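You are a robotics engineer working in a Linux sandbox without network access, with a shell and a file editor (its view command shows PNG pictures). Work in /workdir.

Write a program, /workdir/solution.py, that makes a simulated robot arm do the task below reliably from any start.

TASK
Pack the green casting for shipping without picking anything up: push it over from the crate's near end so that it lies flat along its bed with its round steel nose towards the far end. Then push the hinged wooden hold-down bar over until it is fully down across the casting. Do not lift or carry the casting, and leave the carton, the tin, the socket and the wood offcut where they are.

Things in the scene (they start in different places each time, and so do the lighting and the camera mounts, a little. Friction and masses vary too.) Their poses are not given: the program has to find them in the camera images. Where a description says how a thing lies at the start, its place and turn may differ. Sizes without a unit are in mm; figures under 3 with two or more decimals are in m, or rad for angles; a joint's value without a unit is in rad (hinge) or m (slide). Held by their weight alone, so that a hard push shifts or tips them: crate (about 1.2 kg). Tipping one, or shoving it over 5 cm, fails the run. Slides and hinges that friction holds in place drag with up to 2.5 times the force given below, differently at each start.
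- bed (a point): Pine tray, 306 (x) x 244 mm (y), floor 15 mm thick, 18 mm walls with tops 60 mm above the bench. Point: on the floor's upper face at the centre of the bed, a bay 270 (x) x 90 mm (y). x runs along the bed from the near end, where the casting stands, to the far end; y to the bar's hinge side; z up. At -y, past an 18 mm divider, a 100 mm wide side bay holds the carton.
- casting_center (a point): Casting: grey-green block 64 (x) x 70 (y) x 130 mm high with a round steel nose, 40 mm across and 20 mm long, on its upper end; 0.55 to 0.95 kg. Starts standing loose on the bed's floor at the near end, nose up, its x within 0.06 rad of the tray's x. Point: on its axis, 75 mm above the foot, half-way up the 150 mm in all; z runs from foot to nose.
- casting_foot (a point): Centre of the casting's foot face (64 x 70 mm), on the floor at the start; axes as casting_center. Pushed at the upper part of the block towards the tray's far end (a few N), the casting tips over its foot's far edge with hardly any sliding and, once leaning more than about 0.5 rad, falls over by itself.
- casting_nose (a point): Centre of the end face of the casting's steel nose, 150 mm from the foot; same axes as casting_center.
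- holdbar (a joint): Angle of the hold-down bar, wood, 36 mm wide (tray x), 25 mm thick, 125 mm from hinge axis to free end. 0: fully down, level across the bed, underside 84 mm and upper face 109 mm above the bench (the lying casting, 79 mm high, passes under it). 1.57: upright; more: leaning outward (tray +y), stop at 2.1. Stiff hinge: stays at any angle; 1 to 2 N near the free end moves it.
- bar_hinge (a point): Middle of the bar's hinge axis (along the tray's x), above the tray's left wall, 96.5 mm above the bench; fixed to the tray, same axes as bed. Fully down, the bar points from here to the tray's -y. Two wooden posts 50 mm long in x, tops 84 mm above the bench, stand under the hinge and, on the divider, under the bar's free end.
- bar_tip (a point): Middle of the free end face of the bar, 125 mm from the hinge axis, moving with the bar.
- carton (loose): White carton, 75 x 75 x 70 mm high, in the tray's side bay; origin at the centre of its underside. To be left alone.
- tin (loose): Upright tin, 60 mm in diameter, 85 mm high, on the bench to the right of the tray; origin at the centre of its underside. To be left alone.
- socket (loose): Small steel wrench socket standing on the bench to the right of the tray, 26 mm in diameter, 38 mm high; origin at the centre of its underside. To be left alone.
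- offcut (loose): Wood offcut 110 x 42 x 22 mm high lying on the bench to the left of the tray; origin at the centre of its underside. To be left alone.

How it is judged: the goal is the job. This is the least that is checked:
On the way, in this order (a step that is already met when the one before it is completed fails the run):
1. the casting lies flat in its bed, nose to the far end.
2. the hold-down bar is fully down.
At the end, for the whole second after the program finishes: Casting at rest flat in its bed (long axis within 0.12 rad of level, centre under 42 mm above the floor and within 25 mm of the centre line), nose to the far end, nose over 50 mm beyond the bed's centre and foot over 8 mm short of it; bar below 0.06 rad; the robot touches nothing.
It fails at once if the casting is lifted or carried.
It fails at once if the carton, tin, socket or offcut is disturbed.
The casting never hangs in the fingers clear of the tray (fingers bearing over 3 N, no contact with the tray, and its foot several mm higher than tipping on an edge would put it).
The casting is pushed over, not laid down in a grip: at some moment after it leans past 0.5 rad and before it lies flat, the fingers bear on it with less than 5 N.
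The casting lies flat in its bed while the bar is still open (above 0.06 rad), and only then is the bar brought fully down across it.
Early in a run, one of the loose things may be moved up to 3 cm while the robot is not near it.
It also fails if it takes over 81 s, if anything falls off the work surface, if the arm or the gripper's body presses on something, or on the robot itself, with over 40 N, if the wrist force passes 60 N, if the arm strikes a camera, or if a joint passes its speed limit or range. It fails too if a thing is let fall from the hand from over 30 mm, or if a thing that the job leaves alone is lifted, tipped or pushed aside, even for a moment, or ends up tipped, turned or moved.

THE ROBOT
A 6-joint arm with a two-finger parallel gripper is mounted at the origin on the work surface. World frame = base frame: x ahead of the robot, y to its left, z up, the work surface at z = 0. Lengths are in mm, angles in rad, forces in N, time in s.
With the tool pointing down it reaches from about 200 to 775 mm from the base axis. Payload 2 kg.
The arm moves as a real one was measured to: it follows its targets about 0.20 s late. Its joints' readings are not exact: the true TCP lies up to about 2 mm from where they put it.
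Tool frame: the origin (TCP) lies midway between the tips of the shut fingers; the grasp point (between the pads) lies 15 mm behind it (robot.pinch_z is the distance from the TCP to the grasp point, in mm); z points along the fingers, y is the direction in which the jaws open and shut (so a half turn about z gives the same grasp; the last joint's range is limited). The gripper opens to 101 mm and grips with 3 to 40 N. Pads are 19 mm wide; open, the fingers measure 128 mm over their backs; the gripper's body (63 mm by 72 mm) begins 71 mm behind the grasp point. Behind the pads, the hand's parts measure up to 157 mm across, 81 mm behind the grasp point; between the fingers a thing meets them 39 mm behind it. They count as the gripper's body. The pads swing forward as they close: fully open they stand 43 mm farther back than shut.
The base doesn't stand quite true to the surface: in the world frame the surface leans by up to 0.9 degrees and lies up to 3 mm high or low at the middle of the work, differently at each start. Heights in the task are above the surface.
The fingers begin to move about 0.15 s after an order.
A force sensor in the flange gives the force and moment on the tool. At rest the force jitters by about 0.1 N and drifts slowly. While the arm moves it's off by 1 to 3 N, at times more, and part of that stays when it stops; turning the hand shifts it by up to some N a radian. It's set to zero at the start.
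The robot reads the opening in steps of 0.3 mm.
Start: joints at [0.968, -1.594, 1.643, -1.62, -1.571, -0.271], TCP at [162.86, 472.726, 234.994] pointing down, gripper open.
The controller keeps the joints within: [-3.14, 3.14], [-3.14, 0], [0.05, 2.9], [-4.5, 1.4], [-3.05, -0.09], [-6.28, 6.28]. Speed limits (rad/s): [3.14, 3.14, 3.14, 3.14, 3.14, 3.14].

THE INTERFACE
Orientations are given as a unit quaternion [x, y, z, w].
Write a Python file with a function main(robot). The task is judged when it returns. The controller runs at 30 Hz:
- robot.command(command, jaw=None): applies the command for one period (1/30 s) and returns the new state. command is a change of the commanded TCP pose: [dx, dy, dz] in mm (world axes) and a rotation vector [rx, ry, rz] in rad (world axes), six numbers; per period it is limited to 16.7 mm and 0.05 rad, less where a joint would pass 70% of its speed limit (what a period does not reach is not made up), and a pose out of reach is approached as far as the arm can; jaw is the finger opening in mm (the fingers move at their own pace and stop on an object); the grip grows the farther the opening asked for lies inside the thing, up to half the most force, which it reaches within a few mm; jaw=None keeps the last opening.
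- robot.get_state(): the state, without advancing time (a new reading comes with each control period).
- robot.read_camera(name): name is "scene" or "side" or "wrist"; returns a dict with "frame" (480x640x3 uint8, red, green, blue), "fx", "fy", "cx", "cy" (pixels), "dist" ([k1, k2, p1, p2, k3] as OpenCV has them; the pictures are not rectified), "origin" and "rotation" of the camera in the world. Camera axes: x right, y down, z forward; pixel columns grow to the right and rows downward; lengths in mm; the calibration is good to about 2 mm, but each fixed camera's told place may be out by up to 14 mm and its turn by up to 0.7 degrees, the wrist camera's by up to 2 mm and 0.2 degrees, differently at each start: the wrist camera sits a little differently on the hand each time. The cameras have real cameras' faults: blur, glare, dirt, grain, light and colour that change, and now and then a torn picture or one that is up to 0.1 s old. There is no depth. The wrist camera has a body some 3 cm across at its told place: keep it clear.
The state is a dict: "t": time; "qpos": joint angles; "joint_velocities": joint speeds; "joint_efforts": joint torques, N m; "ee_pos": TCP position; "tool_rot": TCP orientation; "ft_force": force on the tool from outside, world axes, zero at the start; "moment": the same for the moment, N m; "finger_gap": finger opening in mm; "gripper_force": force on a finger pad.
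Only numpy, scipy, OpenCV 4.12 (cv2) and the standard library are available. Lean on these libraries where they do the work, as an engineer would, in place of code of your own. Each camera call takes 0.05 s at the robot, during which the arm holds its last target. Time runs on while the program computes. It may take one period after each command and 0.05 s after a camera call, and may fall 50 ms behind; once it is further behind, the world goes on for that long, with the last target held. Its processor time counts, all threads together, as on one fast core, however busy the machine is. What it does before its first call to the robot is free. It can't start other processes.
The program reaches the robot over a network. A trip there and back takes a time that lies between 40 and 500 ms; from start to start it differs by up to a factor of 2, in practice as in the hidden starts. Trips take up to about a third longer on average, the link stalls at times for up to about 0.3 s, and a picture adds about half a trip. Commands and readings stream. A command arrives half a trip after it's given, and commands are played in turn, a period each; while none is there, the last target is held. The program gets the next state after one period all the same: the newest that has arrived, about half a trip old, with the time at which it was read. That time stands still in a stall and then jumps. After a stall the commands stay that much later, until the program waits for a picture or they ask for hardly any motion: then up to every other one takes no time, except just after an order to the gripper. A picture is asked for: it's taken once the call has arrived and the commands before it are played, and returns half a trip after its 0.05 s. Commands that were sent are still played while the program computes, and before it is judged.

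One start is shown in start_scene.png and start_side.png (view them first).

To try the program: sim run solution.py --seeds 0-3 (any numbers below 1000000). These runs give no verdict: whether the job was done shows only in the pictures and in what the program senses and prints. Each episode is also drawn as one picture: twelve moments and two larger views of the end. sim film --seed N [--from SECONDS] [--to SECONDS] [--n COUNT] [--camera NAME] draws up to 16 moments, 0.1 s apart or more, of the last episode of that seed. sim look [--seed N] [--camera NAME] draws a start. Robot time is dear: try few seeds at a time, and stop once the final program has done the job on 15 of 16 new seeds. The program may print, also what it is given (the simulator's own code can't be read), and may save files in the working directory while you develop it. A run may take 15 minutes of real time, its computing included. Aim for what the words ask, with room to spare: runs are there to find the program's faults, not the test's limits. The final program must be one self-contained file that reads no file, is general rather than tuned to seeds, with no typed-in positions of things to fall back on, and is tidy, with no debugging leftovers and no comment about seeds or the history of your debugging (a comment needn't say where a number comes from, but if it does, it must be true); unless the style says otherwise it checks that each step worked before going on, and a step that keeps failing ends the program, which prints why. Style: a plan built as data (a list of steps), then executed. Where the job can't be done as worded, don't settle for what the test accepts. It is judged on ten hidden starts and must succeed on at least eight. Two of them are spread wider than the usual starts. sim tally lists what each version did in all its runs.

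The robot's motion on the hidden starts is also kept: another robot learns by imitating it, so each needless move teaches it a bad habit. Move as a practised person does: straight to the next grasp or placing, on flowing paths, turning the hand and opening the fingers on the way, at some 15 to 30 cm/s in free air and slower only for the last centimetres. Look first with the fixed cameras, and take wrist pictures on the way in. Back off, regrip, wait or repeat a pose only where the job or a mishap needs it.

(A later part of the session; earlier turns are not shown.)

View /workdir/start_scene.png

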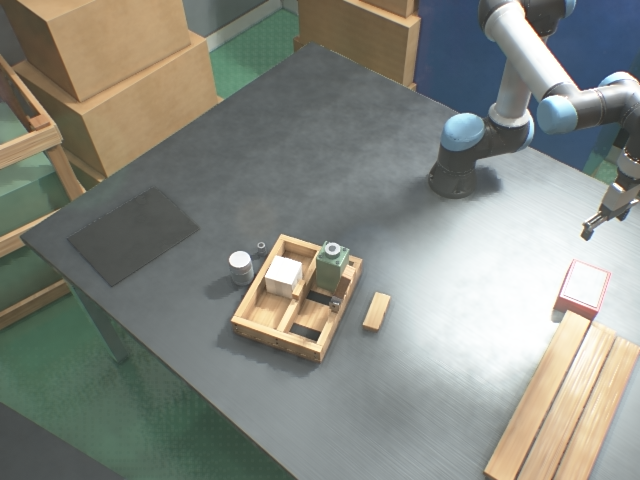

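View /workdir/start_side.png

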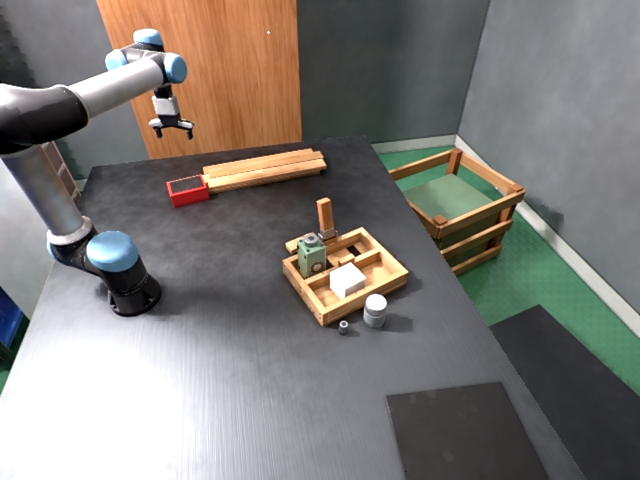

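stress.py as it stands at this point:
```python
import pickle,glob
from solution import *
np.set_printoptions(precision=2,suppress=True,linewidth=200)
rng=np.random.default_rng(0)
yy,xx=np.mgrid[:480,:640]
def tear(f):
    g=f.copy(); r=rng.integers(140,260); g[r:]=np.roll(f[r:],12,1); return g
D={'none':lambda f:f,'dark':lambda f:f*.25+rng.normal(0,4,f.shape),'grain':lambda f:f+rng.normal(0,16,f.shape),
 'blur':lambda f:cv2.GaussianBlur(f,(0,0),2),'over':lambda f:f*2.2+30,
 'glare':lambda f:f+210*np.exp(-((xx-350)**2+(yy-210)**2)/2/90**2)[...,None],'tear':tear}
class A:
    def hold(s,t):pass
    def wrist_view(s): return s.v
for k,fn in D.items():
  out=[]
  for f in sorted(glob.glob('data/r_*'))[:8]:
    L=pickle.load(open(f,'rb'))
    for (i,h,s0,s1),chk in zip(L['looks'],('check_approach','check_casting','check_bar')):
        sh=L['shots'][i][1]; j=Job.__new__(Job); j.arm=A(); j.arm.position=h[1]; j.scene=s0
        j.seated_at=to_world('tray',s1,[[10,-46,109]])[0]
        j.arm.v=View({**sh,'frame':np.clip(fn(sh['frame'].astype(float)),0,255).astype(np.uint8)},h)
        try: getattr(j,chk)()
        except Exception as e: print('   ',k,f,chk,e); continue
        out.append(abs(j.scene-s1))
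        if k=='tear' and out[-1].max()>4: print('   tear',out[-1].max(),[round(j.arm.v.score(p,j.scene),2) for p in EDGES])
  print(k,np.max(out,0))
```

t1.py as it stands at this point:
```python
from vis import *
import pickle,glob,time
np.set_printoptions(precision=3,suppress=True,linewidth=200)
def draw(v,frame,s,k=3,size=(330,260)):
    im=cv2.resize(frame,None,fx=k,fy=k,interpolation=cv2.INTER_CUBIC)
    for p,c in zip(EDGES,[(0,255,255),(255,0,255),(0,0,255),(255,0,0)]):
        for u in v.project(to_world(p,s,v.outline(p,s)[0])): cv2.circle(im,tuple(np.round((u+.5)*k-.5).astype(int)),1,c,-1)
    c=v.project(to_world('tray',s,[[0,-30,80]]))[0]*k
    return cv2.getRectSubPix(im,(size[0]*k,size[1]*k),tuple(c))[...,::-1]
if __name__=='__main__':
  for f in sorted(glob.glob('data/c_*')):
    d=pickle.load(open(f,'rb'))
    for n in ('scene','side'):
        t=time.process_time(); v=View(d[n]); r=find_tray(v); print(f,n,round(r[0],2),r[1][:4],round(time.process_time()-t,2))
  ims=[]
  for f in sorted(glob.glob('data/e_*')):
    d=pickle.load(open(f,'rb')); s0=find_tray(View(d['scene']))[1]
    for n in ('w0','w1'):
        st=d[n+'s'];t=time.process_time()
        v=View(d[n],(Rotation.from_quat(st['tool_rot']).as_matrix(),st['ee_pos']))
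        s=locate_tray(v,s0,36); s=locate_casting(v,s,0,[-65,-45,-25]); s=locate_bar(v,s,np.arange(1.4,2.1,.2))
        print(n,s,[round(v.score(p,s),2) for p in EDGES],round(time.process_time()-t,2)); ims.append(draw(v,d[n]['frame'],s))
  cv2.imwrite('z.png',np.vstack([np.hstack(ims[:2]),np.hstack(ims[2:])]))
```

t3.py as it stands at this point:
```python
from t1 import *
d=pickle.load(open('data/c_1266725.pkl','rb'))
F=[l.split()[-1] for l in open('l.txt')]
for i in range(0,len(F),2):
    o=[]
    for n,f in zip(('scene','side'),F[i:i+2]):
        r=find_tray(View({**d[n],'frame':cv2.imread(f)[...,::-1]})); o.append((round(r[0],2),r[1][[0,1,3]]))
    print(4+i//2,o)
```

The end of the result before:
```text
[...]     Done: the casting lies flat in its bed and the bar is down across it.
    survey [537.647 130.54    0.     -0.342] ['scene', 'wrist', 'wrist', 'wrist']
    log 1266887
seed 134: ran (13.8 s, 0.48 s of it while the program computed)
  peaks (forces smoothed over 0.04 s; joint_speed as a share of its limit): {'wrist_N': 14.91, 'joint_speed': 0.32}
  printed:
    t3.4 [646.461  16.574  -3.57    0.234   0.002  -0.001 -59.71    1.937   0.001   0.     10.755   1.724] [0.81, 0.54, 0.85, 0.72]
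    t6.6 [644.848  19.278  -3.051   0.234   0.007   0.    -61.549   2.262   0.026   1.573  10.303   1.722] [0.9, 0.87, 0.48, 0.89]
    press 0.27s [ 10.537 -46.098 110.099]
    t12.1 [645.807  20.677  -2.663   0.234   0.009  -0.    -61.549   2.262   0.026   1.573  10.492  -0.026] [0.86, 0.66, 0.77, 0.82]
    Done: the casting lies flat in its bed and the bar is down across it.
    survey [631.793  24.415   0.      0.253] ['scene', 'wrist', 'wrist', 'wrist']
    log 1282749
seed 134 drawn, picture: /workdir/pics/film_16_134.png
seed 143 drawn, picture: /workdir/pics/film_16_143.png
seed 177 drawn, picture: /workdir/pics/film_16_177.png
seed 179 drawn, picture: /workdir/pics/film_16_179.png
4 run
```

```bash
cd /workdir; cat solution.py; awk 'length>120' solution.py
```

```text
"""Pack the casting: push it over into its bed, then push the hold-down bar down across it.

A model of the tray, the casting and the bar is matched to the edges in the camera pictures. Both
pushes are made with the shut fingers, which follow the arc of the spot that they touch.
Lengths are in mm, angles in rad, forces in N, times in s.
"""
from collections import namedtuple

import cv2
import numpy as np
from scipy.spatial.transform import Rotation

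cv2.setNumThreads(1)

# ---------------------------------------------------------------- geometry
# Tray frame: origin on the bench under the bed's centre, x to the far end, y to the hinge side.
FLOOR, RIM, POST_TOP = 15.0, 60.0, 84.0
TRAY_X, TRAY_Y = (-153.0, 153.0), (-181.0, 63.0)
BAY_X, BED_Y, SIDE_BAY_Y = (-135.0, 135.0), (-45.0, 45.0), (-163.0, -63.0)
BLOCK_X, BLOCK_Y, BLOCK_Z = 64.0, 70.0, 130.0
NOSE_RADIUS, CASTING_LENGTH = 20.0, 150.0
WORK_RADIUS, WORK_SPREAD = 580.0, 300.0
HINGE_Y, HINGE_Z = 54.0, 96.5
BAR_LENGTH, BAR_WIDTH, BAR_THICK, BAR_STOP = 125.0, 36.0, 25.0, 2.1

# The scene is one vector: the tray in the world; the casting's tipping edge, turn and lean in
# the tray; the hinge's place along the tray and the bar's angle.
X, Y, Z, YAW, ROLL, PITCH, EDGE_X, EDGE_Y, TURN, LEAN, HINGE_X, ANGLE = range(12)
TRAY_POSE = [X, Y, Z, YAW, ROLL, PITCH]
CASTING_POSE = [EDGE_X, EDGE_Y, TURN, LEAN]
BAR_POSE = [HINGE_X, ANGLE]


def turn(axis, angle):
    """Rotation matrices about a coordinate axis, for an angle or an array of angles."""
    angle = np.asarray(angle, float)
    return Rotation.from_rotvec(angle[..., None] * np.eye(3)[axis]).as_matrix()


def place(part, scene):
    """Rotation and origin of a part in the world, for a scene or a stack of scenes."""
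    s = scene.T
    zero = 0 * s[X]
    rot = turn(2, s[YAW]) @ turn(0, s[ROLL]) @ turn(1, s[PITCH])
    local_rot, offset = {
        "tray": lambda: (np.eye(3), [zero, zero, zero]),
        "posts": lambda: (np.eye(3), [s[HINGE_X], zero, zero]),
        "bar": lambda: (turn(0, -s[ANGLE]), [s[HINGE_X], zero + HINGE_Y, zero + HINGE_Z]),
        "casting": lambda: (turn(2, s[TURN]) @ turn(1, s[LEAN]), [s[EDGE_X], s[EDGE_Y], zero + FLOOR]),
    }[part]()
    return rot @ local_rot, scene[..., :3] + (rot @ np.stack(offset, -1)[..., None])[..., 0]


def to_world(part, scene, points):
    rot, origin = place(part, scene)
    return np.asarray(points, float) @ rot.swapaxes(-1, -2) + origin[..., None, :]


def rectangle(xs, ys, z):
    corners = [(xs[0], ys[0], z), (xs[1], ys[0], z), (xs[1], ys[1], z), (xs[0], ys[1], z)]
    return list(zip(corners, corners[1:] + corners[:1]))


def box_edges(xs, ys, zs):
    uprights = [((x, y, zs[0]), (x, y, zs[1])) for x in xs for y in ys]
    return rectangle(xs, ys, zs[0]) + rectangle(xs, ys, zs[1]) + uprights


def circle(x, radius, z):
    ring = [(x + radius * np.cos(a), radius * np.sin(a), z) for a in np.linspace(0, 2 * np.pi, 17)]
    return list(zip(ring, ring[1:]))


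def sample(edges, spacing):
    """Points along the edges, and for each a second point 1 mm further along its edge."""
    points, ahead = [], []
    for a, b in np.array(edges, float):
        length = np.linalg.norm(b - a)
        count = max(1, round(length / spacing))
        points.append(a + np.outer((np.arange(count) + 0.5) / count, b - a))
        ahead.append(points[-1] + (b - a) / length)
    return np.vstack(points), np.vstack(ahead)


def face_points(box):
    """A grid of points on each face of a box."""
    shares = np.stack(np.meshgrid(*[[0, 0.06, 0.35, 0.65, 0.94, 1]] * 3), -1).reshape(-1, 3)
    low, high = np.transpose(box)
    return low + shares[np.isin(shares, (0, 1)).sum(1) == 1] * (high - low)


# The block's rounded edges show about 1 mm inside its nominal size.
BLOCK = ((1 - BLOCK_X, -1), (1 - BLOCK_Y / 2, BLOCK_Y / 2 - 1), (1, BLOCK_Z - 1))
BAR = ((-BAR_WIDTH / 2, BAR_WIDTH / 2), (-BAR_LENGTH, 0), (-BAR_THICK / 2, BAR_THICK / 2))
POSTS = [((-25, 25), ys, (RIM, POST_TOP)) for ys in ((BED_Y[1], TRAY_Y[1]), (SIDE_BAY_Y[1], BED_Y[0]))]
SOLIDS = {
    "tray": [(TRAY_X, TRAY_Y, (0, FLOOR))]
    + [(xs, TRAY_Y, (0, RIM)) for xs in ((TRAY_X[0], BAY_X[0]), (BAY_X[1], TRAY_X[1]))]
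    + [(TRAY_X, ys, (0, RIM)) for ys in ((TRAY_Y[0], SIDE_BAY_Y[0]), (SIDE_BAY_Y[1], BED_Y[0]), (BED_Y[1], TRAY_Y[1]))],
    "posts": POSTS,
    "bar": [BAR],
    "casting": [BLOCK, ((-BLOCK_X / 2 - 17, -BLOCK_X / 2 + 17), (-17, 17), (BLOCK_Z, CASTING_LENGTH))],
}
EDGES = {
    "tray": sample(box_edges(TRAY_X, TRAY_Y, (0, RIM))
                   + rectangle(BAY_X, BED_Y, RIM) + rectangle(BAY_X, SIDE_BAY_Y, RIM), 10),
    "posts": sample([edge for xs, ys, _ in POSTS for edge in rectangle(xs, ys, POST_TOP)], 8),
    "bar": sample([(a, b) for a, b in box_edges(*BAR) if a[1] < 0 or b[1] < 0], 5),
    "casting": sample(box_edges(*BLOCK) + circle(-BLOCK_X / 2, NOSE_RADIUS, CASTING_LENGTH), 6),
}
PAINTED = {"casting": face_points(BLOCK)}
# The shut hand in the tool frame, as it hides things from the wrist camera.
HAND = [((-12, 12), (-17, 17), (-45, 2)), ((-18, 18), (-32, 32), (-90, -40)), ((-34, 34), (-40, 40), (-200, -84))]


# ------------------------------------------------------------------ vision
def hidden(eye, points, rot, origin, boxes):
    """Which points have one of the boxes (given in the frame rot, origin) between them and the eye."""
    start = (eye - origin) @ rot
    rays = (points - eye) @ rot + 1e-9
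    limits = np.array(boxes, float) + [0.4, -0.4]
    crossings = (limits - start[:, None]) / rays[:, None, :, None]
    enter, leave = crossings.min(-1).max(-1), crossings.max(-1).min(-1)
    return ((enter < leave) & (enter < 1) & (leave > 0)).any(-1)


def edge_directions(image):
    """Each pixel's edge direction as a doubled-angle vector, nearing length 1 where it stands out of the grain."""
    gx, gy = cv2.Sobel(image, -1, 1, 0), cv2.Sobel(image, -1, 0, 1)
    xx, yy, xy = (cv2.transform(g, np.ones((1, 3))) for g in (gx * gx, gy * gy, gx * gy))
    grain = np.float32(6 * np.median((xx + yy)[::4, ::4]) + 300)
    return cv2.merge([xx - yy, 2 * xy]) / (xx + yy + grain)[..., None]


class View:
    """One calibrated picture, and the means to match the scene's edges to it."""

    def __init__(self, shot, hand=None):
        self.focal = np.array([shot["fx"], shot["fy"]])
        self.centre = np.array([shot["cx"], shot["cy"]])
        self.dist = shot["dist"]
        self.eye = np.array(shot["origin"], float)
        self.rot = Rotation.from_quat(shot["rotation"]).as_matrix()
        self.hand = hand
        frame = shot["frame"].astype(np.float32)
        frame *= 200 / (np.percentile(frame[::8, ::8], 97) + 1)
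        grain = np.median(abs(np.diff(frame[::8], axis=1)))
        self.image = cv2.GaussianBlur(frame, (0, 0), min(0.8 + grain / 25, 1.6))
        self.edges = edge_directions(self.image)
        self.wide_edges = cv2.GaussianBlur(self.edges, (0, 0), 1.0)
        red, green = (cv2.blur(frame[..., channel], (5, 5)) for channel in (0, 1))
        self.green = np.clip(5 * (green - red) / (green + red + 20), -0.5, 0.5)

    def project(self, points):
        local = (points - self.eye) @ self.rot
        flat = local[..., :2] / np.maximum(local[..., 2:], 1)
        x, y = flat[..., 0], flat[..., 1]
        k1, k2, p1, p2, k3 = self.dist
        r = np.minimum(x * x + y * y, 1.5)
        gain = 1 + r * (k1 + r * (k2 + r * k3))
        return self.centre + self.focal * np.stack([x * gain + 2 * p1 * x * y + p2 * (r + 2 * x * x),
                                                    y * gain + 2 * p2 * x * y + p1 * (r + 2 * y * y)], -1)

    @staticmethod
    def read(image, pixels):
        return cv2.remap(image, pixels.astype(np.float32), None, cv2.INTER_LINEAR)

    def visible(self, scene, points):
        blocked = [hidden(self.eye, points, *place(part, scene), boxes) for part, boxes in SOLIDS.items()]
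        if self.hand is not None:
            blocked.append(hidden(self.eye, points, *self.hand, HAND))
        pixels = self.project(points)
        inside = ((pixels > 3) & (pixels < np.array(self.image.shape[1::-1]) - 4)).all(-1)
        return inside & ~np.any(blocked, 0)

    def outline(self, part, scene):
        """The part's edge points in sight (in its own frame) and their normals in the picture."""
        points, ahead = (to_world(part, scene, p) for p in EDGES[part])
        sight = points - self.eye
        end_on = abs(((ahead - points) * sight).sum(-1)) > 0.93 * np.linalg.norm(sight, axis=1)
        seen = self.visible(scene, points) & ~end_on
        along = self.project(ahead[seen]) - self.project(points[seen])
        along /= np.linalg.norm(along, axis=1, keepdims=True) + 1e-9
        return EDGES[part][0][seen], along[:, ::-1] * [1, -1]

    def agreement(self, edges, pixels, normals):
        doubled = np.stack([normals[:, 0] ** 2 - normals[:, 1] ** 2, 2 * normals[:, 0] * normals[:, 1]], -1)
        return (self.read(edges, pixels) * doubled).sum(-1)

    def score(self, part, scene):
        """How well the part's outline lies on edges of the picture: about 0 by chance, 1 at best."""
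        points, normals = self.outline(part, scene)
        if len(points) < 10:
            return 0.0
        return float(self.agreement(self.edges, self.project(to_world(part, scene, points))[None], normals).mean())

    def paint(self, part, scene, scenes):
        """How green the part's painted faces (those in sight in `scene`) look in each of the scenes."""
        if part not in PAINTED:
            return np.zeros(len(scenes))
        points = PAINTED[part][self.visible(scene, to_world(part, scene, PAINTED[part]))]
        if len(points) < 5:
            return np.zeros(len(scenes))
        return self.read(self.green, self.project(to_world(part, scenes, points))).mean(-1)

    def search(self, part, scene, offsets):
        """The best scene on a grid of offsets {index: values} small enough to leave the outline alike."""
        points, normals = self.outline(part, scene)
        if len(points) < 10:
            return scene
        grid = np.stack(np.meshgrid(*offsets.values()), -1).reshape(-1, len(offsets))
        scenes = np.tile(scene, (len(grid), 1))
        scenes[:, list(offsets)] += grid
        stride = 1 + len(points) // 120
        pixels = self.project(to_world(part, scenes, points[::stride]))
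        match = self.agreement(self.wide_edges, pixels, normals[::stride]).mean(-1)
        return scenes[(match + self.paint(part, scene, scenes)).argmax()]

    def fit(self, parts, scene, spread, reaches=(4, 3, 2, 2)):
        """Pull the outlines onto the nearest edges, freeing the entries {index: prior deviation}."""
        free, sigma = list(spread), np.array(list(spread.values()), float)
        start, scene = scene, scene.copy()
        outlines = [(part, *self.outline(part, scene)) for part in parts]
        normals = np.vstack([n for _, _, n in outlines])
        if len(normals) < 10:
            return scene
        nudges = np.vstack([np.zeros(len(scene)), 1e-4 * np.eye(len(scene))[free]])
        for reach in reaches:
            pixels = self.project(np.concatenate([to_world(part, scene + nudges, points)
                                                  for part, points, _ in outlines], 1))
            jacobian = ((pixels[1:] - pixels[0]) * normals).sum(-1).T / 1e-4
            steps = np.arange(-reach - 0.5, reach + 0.6, 0.25)
            profile = self.read(self.image, pixels[0] + steps[:, None, None] * normals)
            contrast = np.linalg.norm(profile[4:] - profile[:-4], axis=-1)
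            steps = steps[2:-2]
            best = (contrast * np.exp(-0.5 * (steps[:, None] / (1.5 * reach)) ** 2)).argmax(0)
            miss = steps[best]
            trust = self.agreement(self.edges, (pixels[0] + miss[:, None] * normals)[None], normals)[0]
            trust = np.clip(trust, 0, 1) * (abs(miss) < reach)
            change = np.zeros(len(free))
            for _ in range(4):
                weight = trust / (1 + ((miss - jacobian @ change) / (0.3 * reach)) ** 2)
                weighted = jacobian.T * weight
                change = np.linalg.solve(weighted @ jacobian + np.diag(sigma ** -2),
                                         weighted @ miss + (start - scene)[free] / sigma ** 2)
            scene[free] += change
        return scene


def span(limit, step):
    return np.arange(-round(limit / step), round(limit / step) + 1) * step


def tray_candidates(view):
    """Places within the arm's reach where a top view at rim height shows the rim's pattern of lines."""
    cell, size = 4.0, 300
    centre, middle = np.array([WORK_RADIUS, 0.0]), (size - 1) / 2
    gx, gy = np.meshgrid(*[(np.arange(size) - middle) * cell] * 2)
    top = view.read(view.image, view.project(np.stack([gx + centre[0], gy + centre[1], 0 * gx + RIM], -1)))
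    edges = edge_directions(top)
    in_reach = (abs(np.hypot(gx + centre[0], gy + centre[1]) - WORK_RADIUS) < WORK_SPREAD).astype(np.uint8)

    def lines(strength, axis, places, extent):
        length = round(np.ptp(extent) / cell)
        mean = cv2.blur(strength, (length, 1) if axis == 0 else (1, length))
        mean = np.roll(mean, -round(np.mean(extent) / cell), 1 - axis)
        return sum(np.roll(mean, -round(p / cell), axis) for p in places) / len(places)

    found = []
    for yaw in span(np.pi / 2, 0.03):
        rot = turn(2, yaw)[:2, :2]
        across, allowed = (cv2.warpAffine(image, np.c_[rot, middle - rot @ [middle, middle]], (size, size),
                                          flags=cv2.INTER_LINEAR | cv2.WARP_INVERSE_MAP)
                           for image in (cv2.transform(edges, np.array([[np.cos(2 * yaw), np.sin(2 * yaw)]])), in_reach))
        match = np.minimum(lines(across, 1, TRAY_X + BAY_X, TRAY_Y),
                           lines(-across, 0, TRAY_Y + BED_Y + SIDE_BAY_Y, TRAY_X))
        _, value, _, spot = cv2.minMaxLoc(match, allowed)
        x, y = centre + rot @ (np.array(spot) - middle) * cell
        found.append((value, changed(np.zeros(12), {X: x, Y: y, YAW: yaw, EDGE_X: BAY_X[0] + BLOCK_X,
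                                                    ANGLE: np.pi / 2})))
    picked = []
    for _, scene in sorted(found, key=lambda item: -item[0]):
        if all(abs(scene[YAW] - other[YAW]) > 0.15 for other in picked):
            picked.append(scene)
    return picked[:4]


def find_tray(view):
    """The tray as one fixed camera sees it, and the match's score."""
    results = []
    for scene in tray_candidates(view):
        scene = view.search("tray", scene, {X: span(32, 4), Y: span(32, 4)})
        scene = view.fit(["tray"], scene, {X: 20, Y: 20, YAW: 0.1}, (3, 2))
        results.append((view.score("tray", scene), scene))
    return max(results, key=lambda item: item[0])


def best_of(view, part, scenes):
    return max(scenes, key=lambda scene: view.score(part, scene) + view.paint(part, scene, scene[None])[0])


def changed(scene, values):
    scene = scene.copy()
    scene[list(values)] = list(values.values())
    return scene


def locate_tray(view, scene, doubt):
    scene = view.search("tray", scene, {X: span(doubt, 3), Y: span(doubt, 3), YAW: span(0.03, 0.03)})
    return view.fit(["tray"], scene, {X: 10, Y: 10, Z: 4, YAW: 0.05, ROLL: 0.006, PITCH: 0.006})


def locate_bar(view, scene, angles):
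    scene = best_of(view, "bar", [view.search("bar", changed(scene, {ANGLE: angle}),
                                              {HINGE_X: span(40, 2), ANGLE: span(0.1, 0.02)}) for angle in angles])
    return view.fit(["bar", "posts"], scene, {HINGE_X: 5, ANGLE: 0.1})


def locate_casting(view, scene, lean, places):
    grid = {EDGE_X: span(10, 2), EDGE_Y: span(10, 2), TURN: span(0.05, 0.05)}
    scene = best_of(view, "casting", [view.search("casting", changed(scene, {EDGE_X: x, EDGE_Y: 0, TURN: 0, LEAN: lean}),
                                                  grid) for x in places])
    return view.fit(["casting"], scene, {EDGE_X: 5, EDGE_Y: 5, TURN: 0.05}, (3, 2, 2))


# ------------------------------------------------------------------ motion
PERIOD = 1 / 30
FREE_SPEED, NEAR_SPEED, PUSH_SPEED, TOUCH_SPEED = 280.0, 170.0, 110.0, 45.0
TURN_SPEED = 0.9
FORCE_LIMIT = 30.0
PRESS_LEAD = 1.6
FINGER_HALF_X, FINGER_HALF_Y = 13.0, 9.5   # the shut fingertips, along the tray's axes
# The hand points down with its jaws along the bed and the camera on the hinge side.
HAND_IN_TRAY = np.array([[0.0, 1, 0], [1, 0, 0], [0, 0, -1]])


class StepFailed(Exception):
    """A step did not work, but may be tried again."""


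class JobStopped(Exception):
    """Something is wrong that trying again would not mend."""


class Arm:
    """Streams smooth paths to the robot and keeps track of the commanded pose."""

    def __init__(self, robot):
        self.robot = robot
        self.state = robot.get_state()
        self.position = np.array(self.state["ee_pos"], float)
        self.rotation = Rotation.from_quat(self.state["tool_rot"])

    def tick(self, shift=(0, 0, 0), spin=(0, 0, 0)):
        self.state = self.robot.command(np.r_[shift, spin], jaw=0.0)
        self.position = self.position + shift
        self.rotation = Rotation.from_rotvec(spin) * self.rotation

    def hold(self, seconds):
        for _ in range(round(seconds / PERIOD)):
            self.tick()

    def follow(self, points, speeds, rotation=None, blend=0.4, guarded=True):
        """Move through the points, each reached at its speed, rounding corners over `blend` seconds."""
        points = np.vstack([self.position, points])
        spin = np.zeros(3) if rotation is None else (rotation * self.rotation.inv()).as_rotvec()
        legs = np.linalg.norm(np.diff(points, axis=0), axis=1) / speeds + 1e-6
        legs[0] = max(legs[0], np.linalg.norm(spin) / TURN_SPEED)
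        times = np.r_[0, np.cumsum(legs)]
        poses = np.c_[points, np.outer(times > 0, spin)]
        clock = np.arange(0, times[-1] + PERIOD, PERIOD)
        kernel = np.hanning(round(blend / PERIOD) + 2)[1:-1]
        moves = [np.convolve(np.diff(np.interp(clock, times, column)), kernel / kernel.sum()) for column in poses.T]
        for move in np.transpose(moves):
            self.tick(move[:3], move[3:])
            force = np.linalg.norm(self.state["ft_force"])
            if guarded and force > FORCE_LIMIT:
                self.follow([self.state["ee_pos"]], [FREE_SPEED], blend=0.1, guarded=False)
                raise JobStopped(f"the hand met an unexpected {force:.0f} N")

    def press_down(self, force, lowest, timeout=6.0):
        """Sink until the upward force passes `force`; returns where, or None if it never does.

        The target leads the measured height by PRESS_LEAD at most, which bounds the force however
        late the readings come.
        """
        for _ in range(round(timeout / PERIOD)):
            measured = np.array(self.state["ee_pos"])
            if self.state["ft_force"][2] > force:
                return measured
            if measured[2] < lowest:
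                break
            self.tick((0, 0, np.clip(measured[2] - PRESS_LEAD - self.position[2], -0.3, 0)))
        return None

    def wrist_view(self):
        shot = self.robot.read_camera("wrist")
        return View(shot, (self.rotation.as_matrix(), self.position))


# --------------------------------------------------------------------- job
SURE_SCORE, FAIR_SCORE = 0.55, 0.35    # for a tray that has been searched for
CLEAR_SCORE = {"tray": 0.76, "posts": 0.35, "casting": 0.5, "bar": 0.5}   # one wrist picture is enough
LEAST_SCORE = {"tray": 0.3, "casting": 0.16, "bar": 0.16}                 # a lower match may be chance
FIRST_LOOK = (TRAY_X[0] - 20, 0, 250)
PUSH_HEIGHT, PUSH_LEAN = 112.0, 0.65   # up the casting's near face; lean at which the fingers leave it
PUSH_RADIUS = 110.0                    # along the bar
SEATING_FORCE = 9.0                    # well above the hinge's drag
LEVEL_TOLERANCE, BAR_TOLERANCE = 0.1, 0.05


def casting_push_point(scene, lean):
    """Where the TCP is, in the tray's frame, when its push has leant the casting by `lean`."""
    spot = turn(1, lean) @ [-BLOCK_X, 0, PUSH_HEIGHT] - [FINGER_HALF_X, 0, 0]
    return turn(2, scene[TURN]) @ spot + [scene[EDGE_X], scene[EDGE_Y], FLOOR]


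def bar_push_point(scene, angle):
    """Where the TCP is, in the tray's frame, when it touches the bar's upper face at `angle`."""
    spot, end = np.array([[0, -PUSH_RADIUS, BAR_THICK / 2], [0, -BAR_LENGTH, BAR_THICK / 2]]) @ turn(0, -angle).T
    spot[1] = max(spot[1], end[1])   # a bar leaning outward meets the fingers' side with its end
    return spot + [scene[HINGE_X], HINGE_Y + FINGER_HALF_Y, HINGE_Z]


class Job:
    def __init__(self, robot):
        self.robot = robot
        self.arm = Arm(robot)
        self.scene = None
        self.survey_score = 0.0
        self.seated_at = None

    def move(self, path, **options):
        """Follow a list of (point in the tray's frame, speed)."""
        points, speeds = zip(*path)
        rotation = Rotation.from_matrix(turn(2, self.scene[YAW]) @ HAND_IN_TRAY)
        self.arm.follow(to_world("tray", self.scene, points), speeds, rotation, **options)

    def in_tray(self, point):
        rot, origin = place("tray", self.scene)
        return (point - origin) @ rot

    def look(self, read):
        """Update the scene from a wrist picture, or from the best of three if the match is not clear.

        `read` turns a view into a scene and the parts that must match in it.
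        """
        self.arm.hold(0.15)
        readings = []
        for _ in range(3):
            view = self.arm.wrist_view()
            scene, parts = read(view)
            scores = {part: view.score(part, scene) for part in parts}
            clarity = min(scores[part] / CLEAR_SCORE[part] for part in parts)
            readings.append((clarity, scores, scene))
            if clarity >= 1:
                break
        _, scores, scene = max(readings, key=lambda reading: reading[0])
        for part, least in LEAST_SCORE.items():
            if scores.get(part, least) < least:
                raise JobStopped(f"the {part} cannot be made out in the wrist pictures")
        self.scene = scene

    def survey(self):
        found = []
        for camera in ("scene", "side"):
            found.append(find_tray(View(self.robot.read_camera(camera))))
            if found[-1][0] > SURE_SCORE:
                break
        self.survey_score, self.scene = max(found, key=lambda item: item[0])

    def check_survey(self):
        if self.survey_score < FAIR_SCORE:
            raise StepFailed(f"no tray in the fixed cameras' pictures (best match {self.survey_score:.2f})")

    def approach(self):
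        self.move([(FIRST_LOOK, FREE_SPEED)], blend=0.7)

    def check_approach(self):
        def read(view):
            scene = locate_tray(view, self.scene, 45)
            if view.score("tray", scene) < SURE_SCORE:
                scene = best_of(view, "tray", [scene, locate_tray(view, find_tray(view)[1], 6)])
            scene = locate_casting(view, scene, 0, BAY_X[0] + BLOCK_X + np.array([5, 25, 45]))
            return locate_bar(view, scene, np.arange(1.4, BAR_STOP, 0.2)), ("tray", "posts", "casting", "bar")

        self.look(read)
        miss = np.linalg.norm(self.in_tray(self.arm.position) - FIRST_LOOK)
        if miss > 70:
            raise StepFailed(f"the hand is {miss:.0f} mm from its place over the tray's near end")

    def topple(self):
        touch = casting_push_point(self.scene, 0)
        path = [(touch + [-24, 0, 55], NEAR_SPEED), (touch + [-18, 0, 3], NEAR_SPEED),
                (touch + [-6, 0, 0], PUSH_SPEED), (touch, TOUCH_SPEED)]
        path += [(casting_push_point(self.scene, lean), min(TOUCH_SPEED + 300 * lean, PUSH_SPEED))
                 for lean in np.linspace(0, PUSH_LEAN, 14)[1:]]
        path += [(path[-1][0] + [0, 20, 60], NEAR_SPEED)]   # on towards the bar, in sight of the bed
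        self.move(path)

    def check_casting(self):
        def read(view):
            scene = locate_tray(view, changed(self.scene, {LEAN: np.pi / 2}), 6)
            places = self.scene[EDGE_X] + np.array([-15, 5, 25])
            standing, lying = (locate_casting(view, scene, lean, places) for lean in (0, np.pi / 2))
            lying = view.fit(["casting"], lying, {EDGE_X: 5, EDGE_Y: 5, TURN: 0.05, LEAN: 0.1})
            scene = best_of(view, "casting", [standing, lying])
            return view.fit(["bar", "posts"], scene, {HINGE_X: 2, ANGLE: 0.05}), ("tray", "posts", "casting")

        self.look(read)
        foot, tilt = self.scene[EDGE_X], np.pi / 2 - self.scene[LEAN]
        if tilt > np.pi / 4:
            raise StepFailed("the casting still stands")
        if abs(tilt) > LEVEL_TOLERANCE:
            raise JobStopped(f"the casting lies {tilt:.2f} rad off level")
        if not foot < self.scene[HINGE_X] - BAR_WIDTH / 2 < foot + BLOCK_Z - BAR_WIDTH:
            raise JobStopped(f"the casting lies with its foot at {foot:.0f} mm, not under the bar")

    def close_bar(self):
        start = max(self.scene[ANGLE], 0)
        touch = bar_push_point(self.scene, start)
        if start > 1.0:   # round the bar's side to its outer face
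            path = [(touch + [-55, 8, 0], NEAR_SPEED), (touch + [-25, 28, 0], NEAR_SPEED),
                    (touch + [0, 22, 0], NEAR_SPEED), (touch + [0, 6, 0], PUSH_SPEED)]
        else:
            path = [(touch + [0, 12 * np.sin(start), 12], NEAR_SPEED)]
        path += [(bar_push_point(self.scene, angle),
                  min(TOUCH_SPEED + 300 * (start - angle), 20 + 400 * angle, PUSH_SPEED))
                 for angle in np.linspace(start, 0, 40)]
        unloaded = self.arm.state["ft_force"][2]
        self.move(path)
        self.seated_at = self.arm.press_down(unloaded + SEATING_FORCE, lowest=self.arm.position[2] - 9)
        self.move([(self.in_tray(self.arm.position) + [0, -10, 85], NEAR_SPEED)], guarded=False)

    def check_bar(self):
        def read(view):
            scene = locate_tray(view, changed(self.scene, {ANGLE: 0}), 6)
            return locate_bar(view, scene, np.arange(0.1, 1.0, 0.2)), ("tray", "bar")

        self.look(read)
        if self.seated_at is None:
            raise StepFailed("the fingers did not feel the bar reach its post")
        felt = (self.in_tray(self.seated_at)[2] - POST_TOP - BAR_THICK) / PUSH_RADIUS
        if felt > BAR_TOLERANCE or self.scene[ANGLE] > 2 * BAR_TOLERANCE:
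            raise StepFailed(f"the bar is open by {felt:.2f} rad by touch and {self.scene[ANGLE]:.2f} rad by sight")


Step = namedtuple("Step", "name act check tries")
PLAN = [
    Step("find the tray", Job.survey, Job.check_survey, 5),
    Step("approach the casting", Job.approach, Job.check_approach, 2),
    Step("push the casting over", Job.topple, Job.check_casting, 3),
    Step("push the bar down", Job.close_bar, Job.check_bar, 2),
]


def carry_out(step, job):
    for _ in range(step.tries):
        try:
            step.act(job)
            step.check(job)
            return
        except StepFailed as failure:
            print(f"{step.name}: {failure}")
    raise JobStopped(f"it failed {step.tries} times")


def main(robot):
    job = Job(robot)
    for step in PLAN:
        try:
            carry_out(step, job)
        except JobStopped as reason:
            print(f"Stopped, could not {step.name}: {reason}")
            return
    print("Done: the casting lies flat in its bed and the bar is down across it.")
                           for image in (cv2.transform(edges, np.array([[np.cos(2 * yaw), np.sin(2 * yaw)]])), in_reach))
    scene = best_of(view, "casting", [view.search("casting", changed(scene, {EDGE_X: x, EDGE_Y: 0, TURN: 0, LEAN: lean}),
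```

```bash
cd /workdir; python3 - <<'E'
s=open('solution.py').read()
def r(a,b):
    global s
    assert s.count(a)==1,a; s=s.replace(a,b)
r('''TRAY_POSE = [X, Y, Z, YAW, ROLL, PITCH]
CASTING_POSE = [EDGE_X, EDGE_Y, TURN, LEAN]
BAR_POSE = [HINGE_X, ANGLE]
''','')
r("WORK_RADIUS, WORK_SPREAD = 580.0, 300.0\n","")
r("2.1\n\n# The scene","2.1\nSEARCH_RING = (280.0, 880.0)   # distances from the robot's base at which the tray is looked for\n\n# The scene")
r("np.array([WORK_RADIUS, 0.0])","np.array([np.mean(SEARCH_RING), 0.0])")
r("    in_reach = (abs(np.hypot(gx + centre[0], gy + centre[1]) - WORK_RADIUS) < WORK_SPREAD).astype(np.uint8)\n",
  "    in_ring = cv2.inRange(np.hypot(gx + centre[0], gy + centre[1]), *SEARCH_RING)\n")
r('"""Places within the arm\'s reach where','"""Places in front of the robot where')
i=s.index("        across, allowed = ("); j=s.index("        match = np.minimum")
s=s[:i]+'''        # Positive on lines along the tray's y, negative on lines along its x.
        across = cv2.transform(edges, np.array([[np.cos(2 * yaw), np.sin(2 * yaw)]]))
        across, allowed = (cv2.warpAffine(image, np.c_[rot, middle - rot @ [middle, middle]], (size, size),
                                          flags=cv2.INTER_LINEAR | cv2.WARP_INVERSE_MAP)
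                           for image in (across, in_ring))
'''+s[j:]
i=s.index('    scene = best_of(view, "casting", [view.search'); j=s.index('    return view.fit(["casting"], scene')
s=s[:i]+'''    starts = [changed(scene, {EDGE_X: x, EDGE_Y: 0, TURN: 0, LEAN: lean}) for x in places]
    scene = best_of(view, "casting", [view.search("casting", start, grid) for start in starts])
'''+s[j:]
i=s.index('def locate_bar'); j=s.index('    return view.fit(["bar", "posts"], scene, {HINGE_X: 5')
s=s[:i]+'''def locate_bar(view, scene, angles, doubt):
    grid = {HINGE_X: span(doubt, 2), ANGLE: span(0.1, 0.02)}
    scene = best_of(view, "bar", [view.search("bar", changed(scene, {ANGLE: angle}), grid) for angle in angles])
'''+s[j:]
r("np.arange(1.4, BAR_STOP, 0.2))","np.arange(1.4, BAR_STOP, 0.2), 40)")
r("np.arange(0.1, 1.0, 0.2))","np.arange(0.1, 1.0, 0.2), 4)")
r('''"""The tray as one fixed camera sees it, and the match's score."""''','''"""Search a whole picture for the tray; returns the match's score and the scene."""''')
r('''        The target leads the measured height by PRESS_LEAD at most, which bounds the force however
        late the readings come.''','''        The target is lowered to no more than PRESS_LEAD under the measured height, which bounds the
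        force however late the readings come.''')
r('''    def agreement(self, edges, pixels, normals):
''','''    def agreement(self, edges, pixels, normals):
        """From 1 where the picture has an edge with the given normal to -1 where one crosses it."""
''')
r("# well above the hinge's drag","# more than the hinge's drag")
open('solution.py','w').write(s)
E
awk 'length>120' solution.py; OPENBLAS_NUM_THREADS=1 python3 stress.py | head -3; sed 's/from t1 import \*/from t1 import *\nfrom solution import */' t3.py > t4.py; OPENBLAS_NUM_THREADS=1 python3 t4.py | grep -E '\(0\.[0-3]' && sim run solution.py --seeds 5000-5007
```

```text
    none data/r_1250782.pkl check_casting the casting still stands
    none data/r_1250782.pkl check_bar the bar cannot be made out in the wrist pictures
none [0.05 0.04 0.09 0.   0.   0.   0.15 0.15 0.   0.   0.65 0.  ]
11 [(0.77, array([662.835,  77.824,  -0.407])), (0.33, array([551.907,  21.367,   1.187]))]
14 [(0.63, array([ 741.077, -117.136,    0.323])), (0.15, array([ 571.519, -608.253,   -1.593]))]
31 [(0.75, array([574.465, -45.417,  -0.002])), (0.13, array([241.129, 533.477,  -1.323]))]
34 [(0.72, array([669.825,  93.324,   0.146])), (0.23, array([636.38 ,  23.532,  -1.379]))]
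seed 5000: ran (16.3 s, 1.35 s of it while the program computed)
  peaks (forces smoothed over 0.04 s; joint_speed as a share of its limit): {'wrist_N': 16.16, 'joint_speed': 0.27}
  printed:
    Done: the casting lies flat in its bed and the bar is down across it.
seed 5001: ran (13.93 s, 0.65 s of it while the program computed)
  peaks (forces smoothed over 0.04 s; joint_speed as a share of its limit): {'wrist_N': 16.86, 'joint_speed': 0.32}
  printed:
    Done: the casting lies flat in its bed and the bar is down across it.
seed 5002: ran (14.22 s, 0.9 s of it while the program computed)
  peaks (forces smoothed over 0.04 s; joint_speed as a share of its limit): {'wrist_N': 16.3, 'joint_speed': 0.2}
  printed:
    Done: the casting lies flat in its bed and the bar is down across it.
seed 5003: ran (15.67 s, 0.89 s of it while the program computed)
  peaks (forces smoothed over 0.04 s; joint_speed as a share of its limit): {'wrist_N': 15.09, 'joint_speed': 0.26}
  printed:
    Done: the casting lies flat in its bed and the bar is down across it.
seed 5004: ran (14.76 s, 0.47 s of it while the program computed)
  peaks (forces smoothed over 0.04 s; joint_speed as a share of its limit): {'wrist_N': 12.89, 'joint_speed': 0.28}
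  printed:
    Done: the casting lies flat in its bed and the bar is down across it.
seed 5005: ran (14.62 s, 0.51 s of it while the program computed)
  peaks (forces smoothed over 0.04 s; joint_speed as a share of its limit): {'wrist_N': 14.6, 'joint_speed': 0.28}
  printed:
    Done: the casting lies flat in its bed and the bar is down across it.
seed 5006: ran (15.72 s, 0.69 s of it while the program computed)
  peaks (forces smoothed over 0.04 s; joint_speed as a share of its limit): {'wrist_N': 13.59, 'joint_speed': 0.27}
  printed:
    Done: the casting lies flat in its bed and the bar is down across it.
seed 5007: ran (14.82 s, 0.68 s of it while the program computed)
  peaks (forces smoothed over 0.04 s; joint_speed as a share of its limit): {'wrist_N': 15.96, 'joint_speed': 0.29}
  printed:
    Done: the casting lies flat in its bed and the bar is down across it.
seed 5000 drawn, picture: /workdir/pics/film_24_5000.png
seed 5001 drawn, picture: /workdir/pics/film_24_5001.png
seed 5002 drawn, picture: /workdir/pics/film_24_5002.png
seed 5003 drawn, picture: /workdir/pics/film_24_5003.png
seed 5004 drawn, picture: /workdir/pics/film_24_5004.png
seed 5005 drawn, picture: /workdir/pics/film_24_5005.png
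seed 5006 drawn, picture: /workdir/pics/film_24_5006.png
seed 5007 drawn, picture: /workdir/pics/film_24_5007.png
8 run
```

```bash
cd /workdir; sim run solution.py --seeds 5008-5015 | grep -v drawn; python3 -c "
import cv2,numpy as np,glob
F=[glob.glob('pics/film_*_%d.png'%k)[0] for k in range(5000,5016)]
I=[cv2.imread(f) for f in F]
W=[np.hstack([i[675+60:675+300,110:430], i[675+130:675+370,830:1070]]) for i in I]
cv2.imwrite('z2.png',np.vstack([np.hstack(W[k:k+4]) for k in range(0,16,4)]))"; sim film --seed 5008 --from 4.6 --to 11.5 --n 16 --camera side; sim tally
```

View /workdir/z2.png

```text
seed 5008: ran (15.38 s, 0.57 s of it while the program computed)
  peaks (forces smoothed over 0.04 s; joint_speed as a share of its limit): {'wrist_N': 15.53, 'joint_speed': 0.34}
  printed:
    Done: the casting lies flat in its bed and the bar is down across it.
seed 5009: ran (15.09 s, 0.78 s of it while the program computed)
  peaks (forces smoothed over 0.04 s; joint_speed as a share of its limit): {'wrist_N': 15.87, 'joint_speed': 0.27}
  printed:
    Done: the casting lies flat in its bed and the bar is down across it.
seed 5010: ran (14.93 s, 0.41 s of it while the program computed)
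  peaks (forces smoothed over 0.04 s; joint_speed as a share of its limit): {'wrist_N': 18.16, 'joint_speed': 0.3}
  printed:
    Done: the casting lies flat in its bed and the bar is down across it.
seed 5011: ran (14.97 s, 0.94 s of it while the program computed)
  peaks (forces smoothed over 0.04 s; joint_speed as a share of its limit): {'wrist_N': 15.07, 'joint_speed': 0.27}
  printed:
    Done: the casting lies flat in its bed and the bar is down across it.
seed 5012: ran (14.18 s, 0.43 s of it while the program computed)
  peaks (forces smoothed over 0.04 s; joint_speed as a share of its limit): {'wrist_N': 15.72, 'joint_speed': 0.26}
  printed:
    Done: the casting lies flat in its bed and the bar is down across it.
seed 5013: ran (14.52 s, 0.47 s of it while the program computed)
  peaks (forces smoothed over 0.04 s; joint_speed as a share of its limit): {'wrist_N': 16.42, 'joint_speed': 0.23}
  printed:
    Done: the casting lies flat in its bed and the bar is down across it.
seed 5014: ran (14.73 s, 0.39 s of it while the program computed)
  peaks (forces smoothed over 0.04 s; joint_speed as a share of its limit): {'wrist_N': 14.74, 'joint_speed': 0.3}
  printed:
    Done: the casting lies flat in its bed and the bar is down across it.
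seed 5015: ran (15.32 s, 0.53 s of it while the program computed)
  peaks (forces smoothed over 0.04 s; joint_speed as a share of its limit): {'wrist_N': 12.84, 'joint_speed': 0.29}
  printed:
    Done: the casting lies flat in its bed and the bar is down across it.
8 run
picture: /workdir/pics/part_1_5008.png
version 1, cap.py: 4 runs, on seeds 0-3; peak wrist force 0 N, highest fall 0 mm, largest shift of a thing to be left alone 0 mm
version 2, explore.py: 2 runs, on seeds 1-2; peak wrist force 1 N, highest fall 0 mm, largest shift of a thing to be left alone 0 mm
version 3, dev.py: 1 runs, on seeds 2; peak wrist force 19 N, highest fall 1 mm, largest shift of a thing to be left alone 0 mm
version 4, dev.py: 4 runs, on seeds 1,14,21,38; peak wrist force 18 N, highest fall 3 mm, largest shift of a thing to be left alone 0 mm
version 5, inj.py: 1 runs, on seeds 3; peak wrist force 12 N, highest fall 3 mm, largest shift of a thing to be left alone 0 mm
version 6, dev.py: 4 runs, on seeds 134,143,177,179; peak wrist force 18 N, highest fall 2 mm, largest shift of a thing to be left alone 0 mm
version 7, solution.py as it stands: 16 runs, on seeds 5000-5015; peak wrist force 18 N, highest fall 4 mm, largest shift of a thing to be left alone 0 mm
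```

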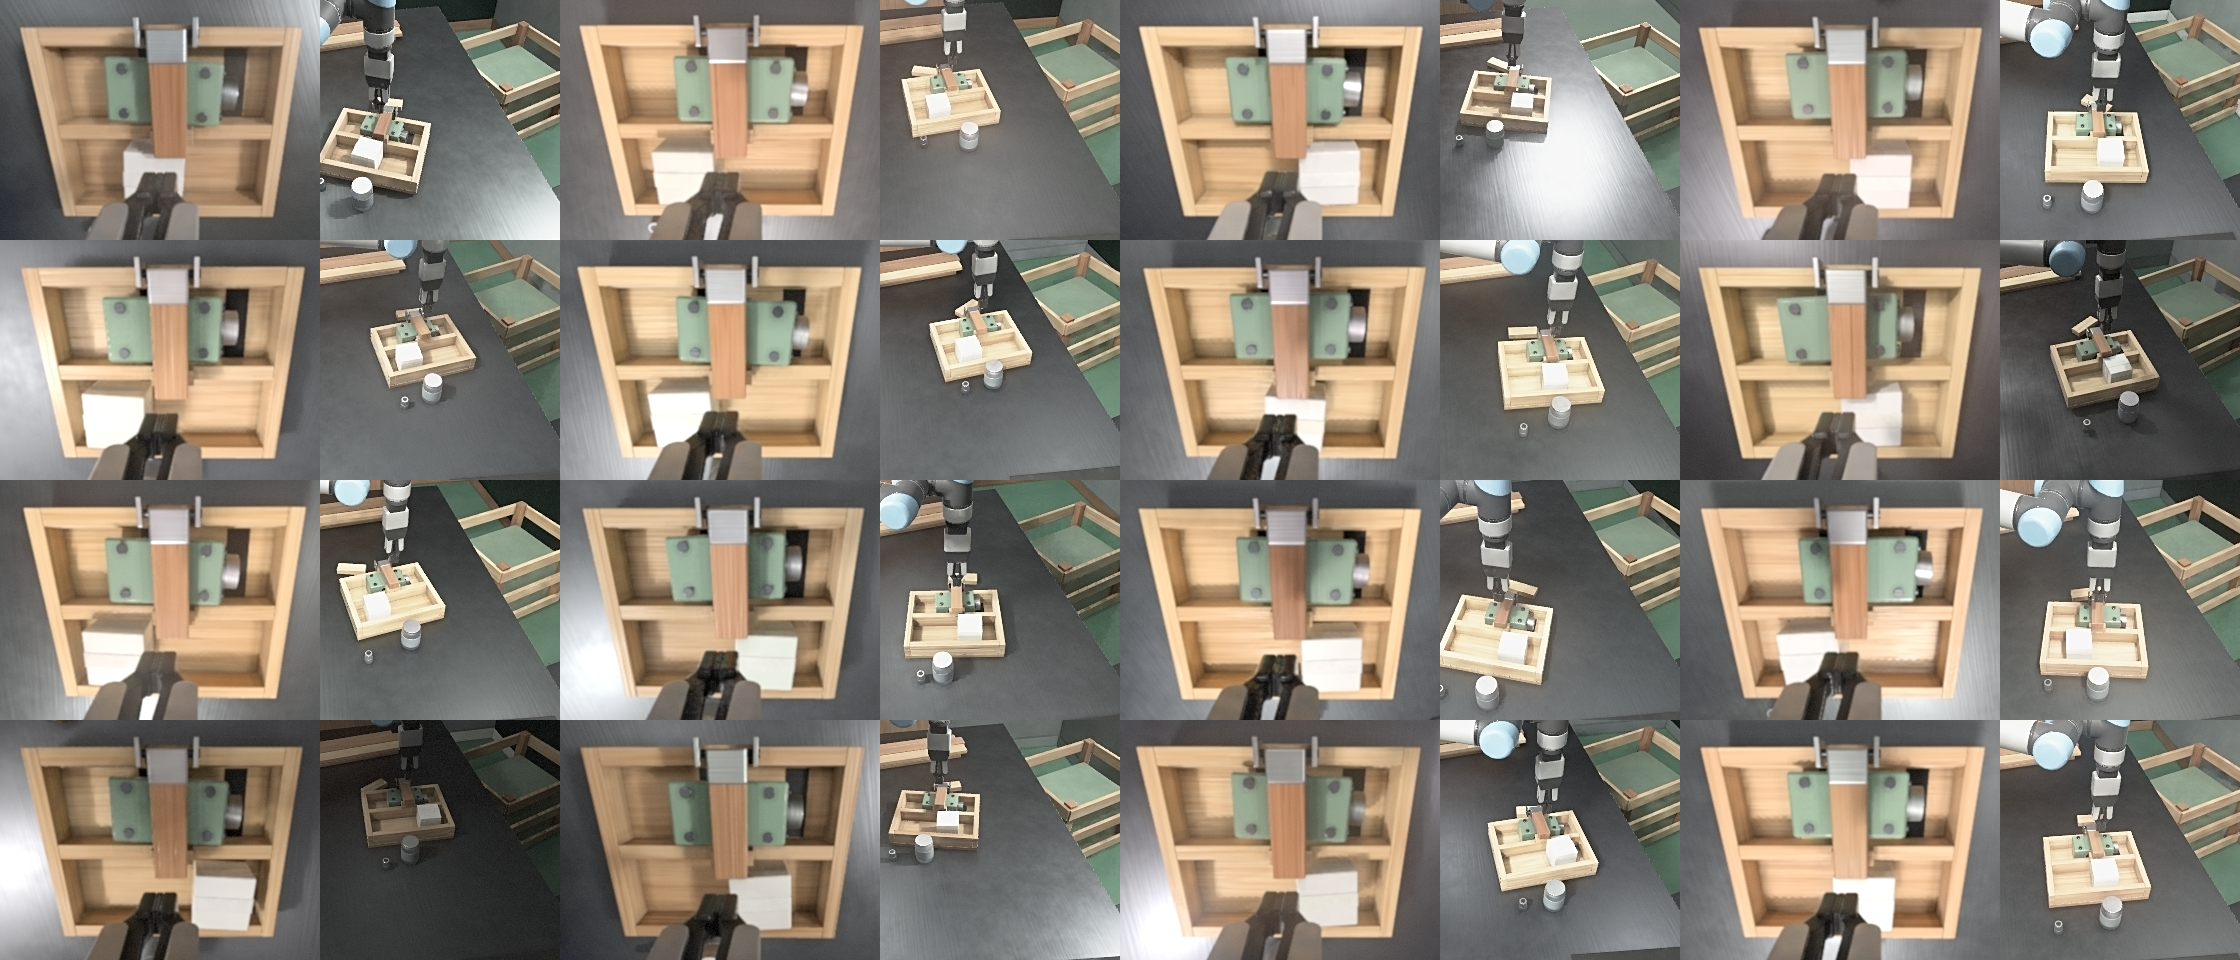

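View /workdir/pics/part_1_5008.png

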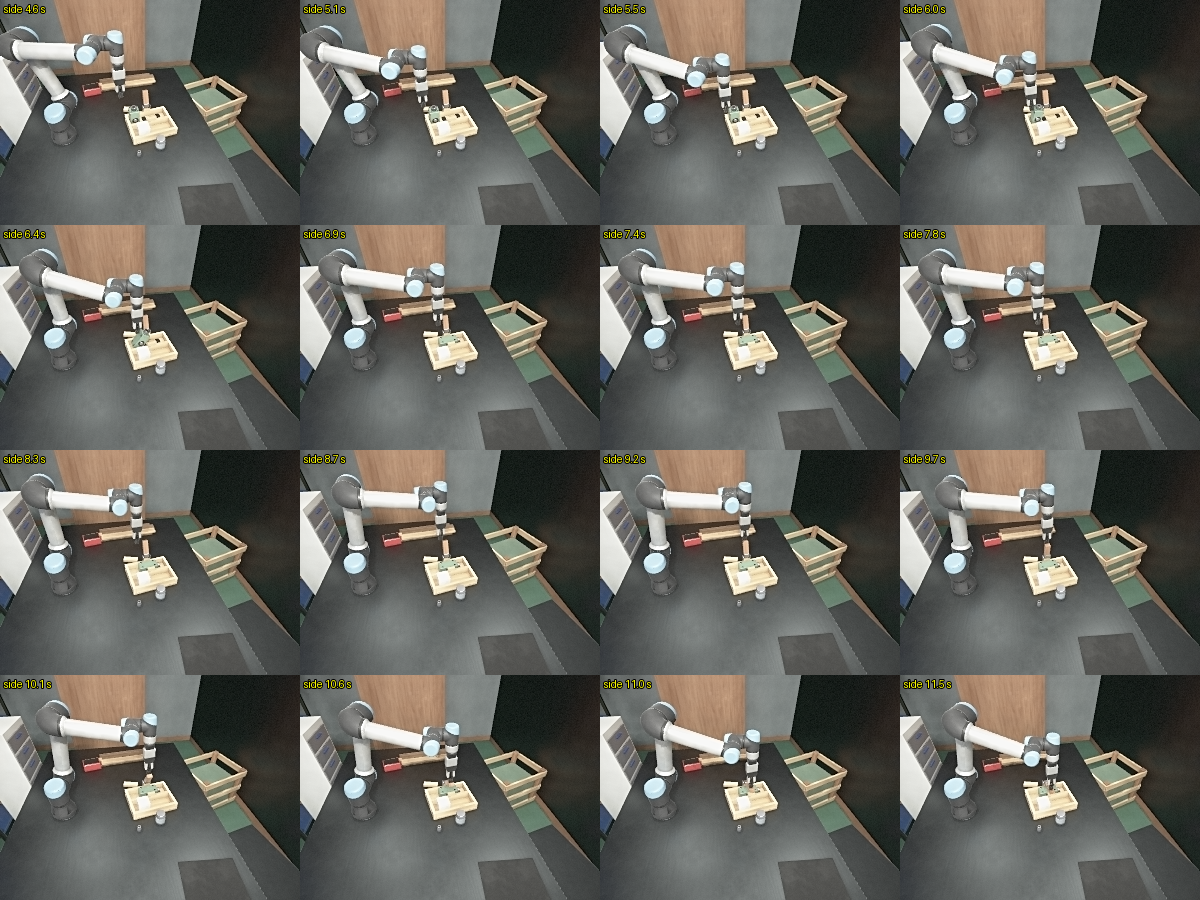

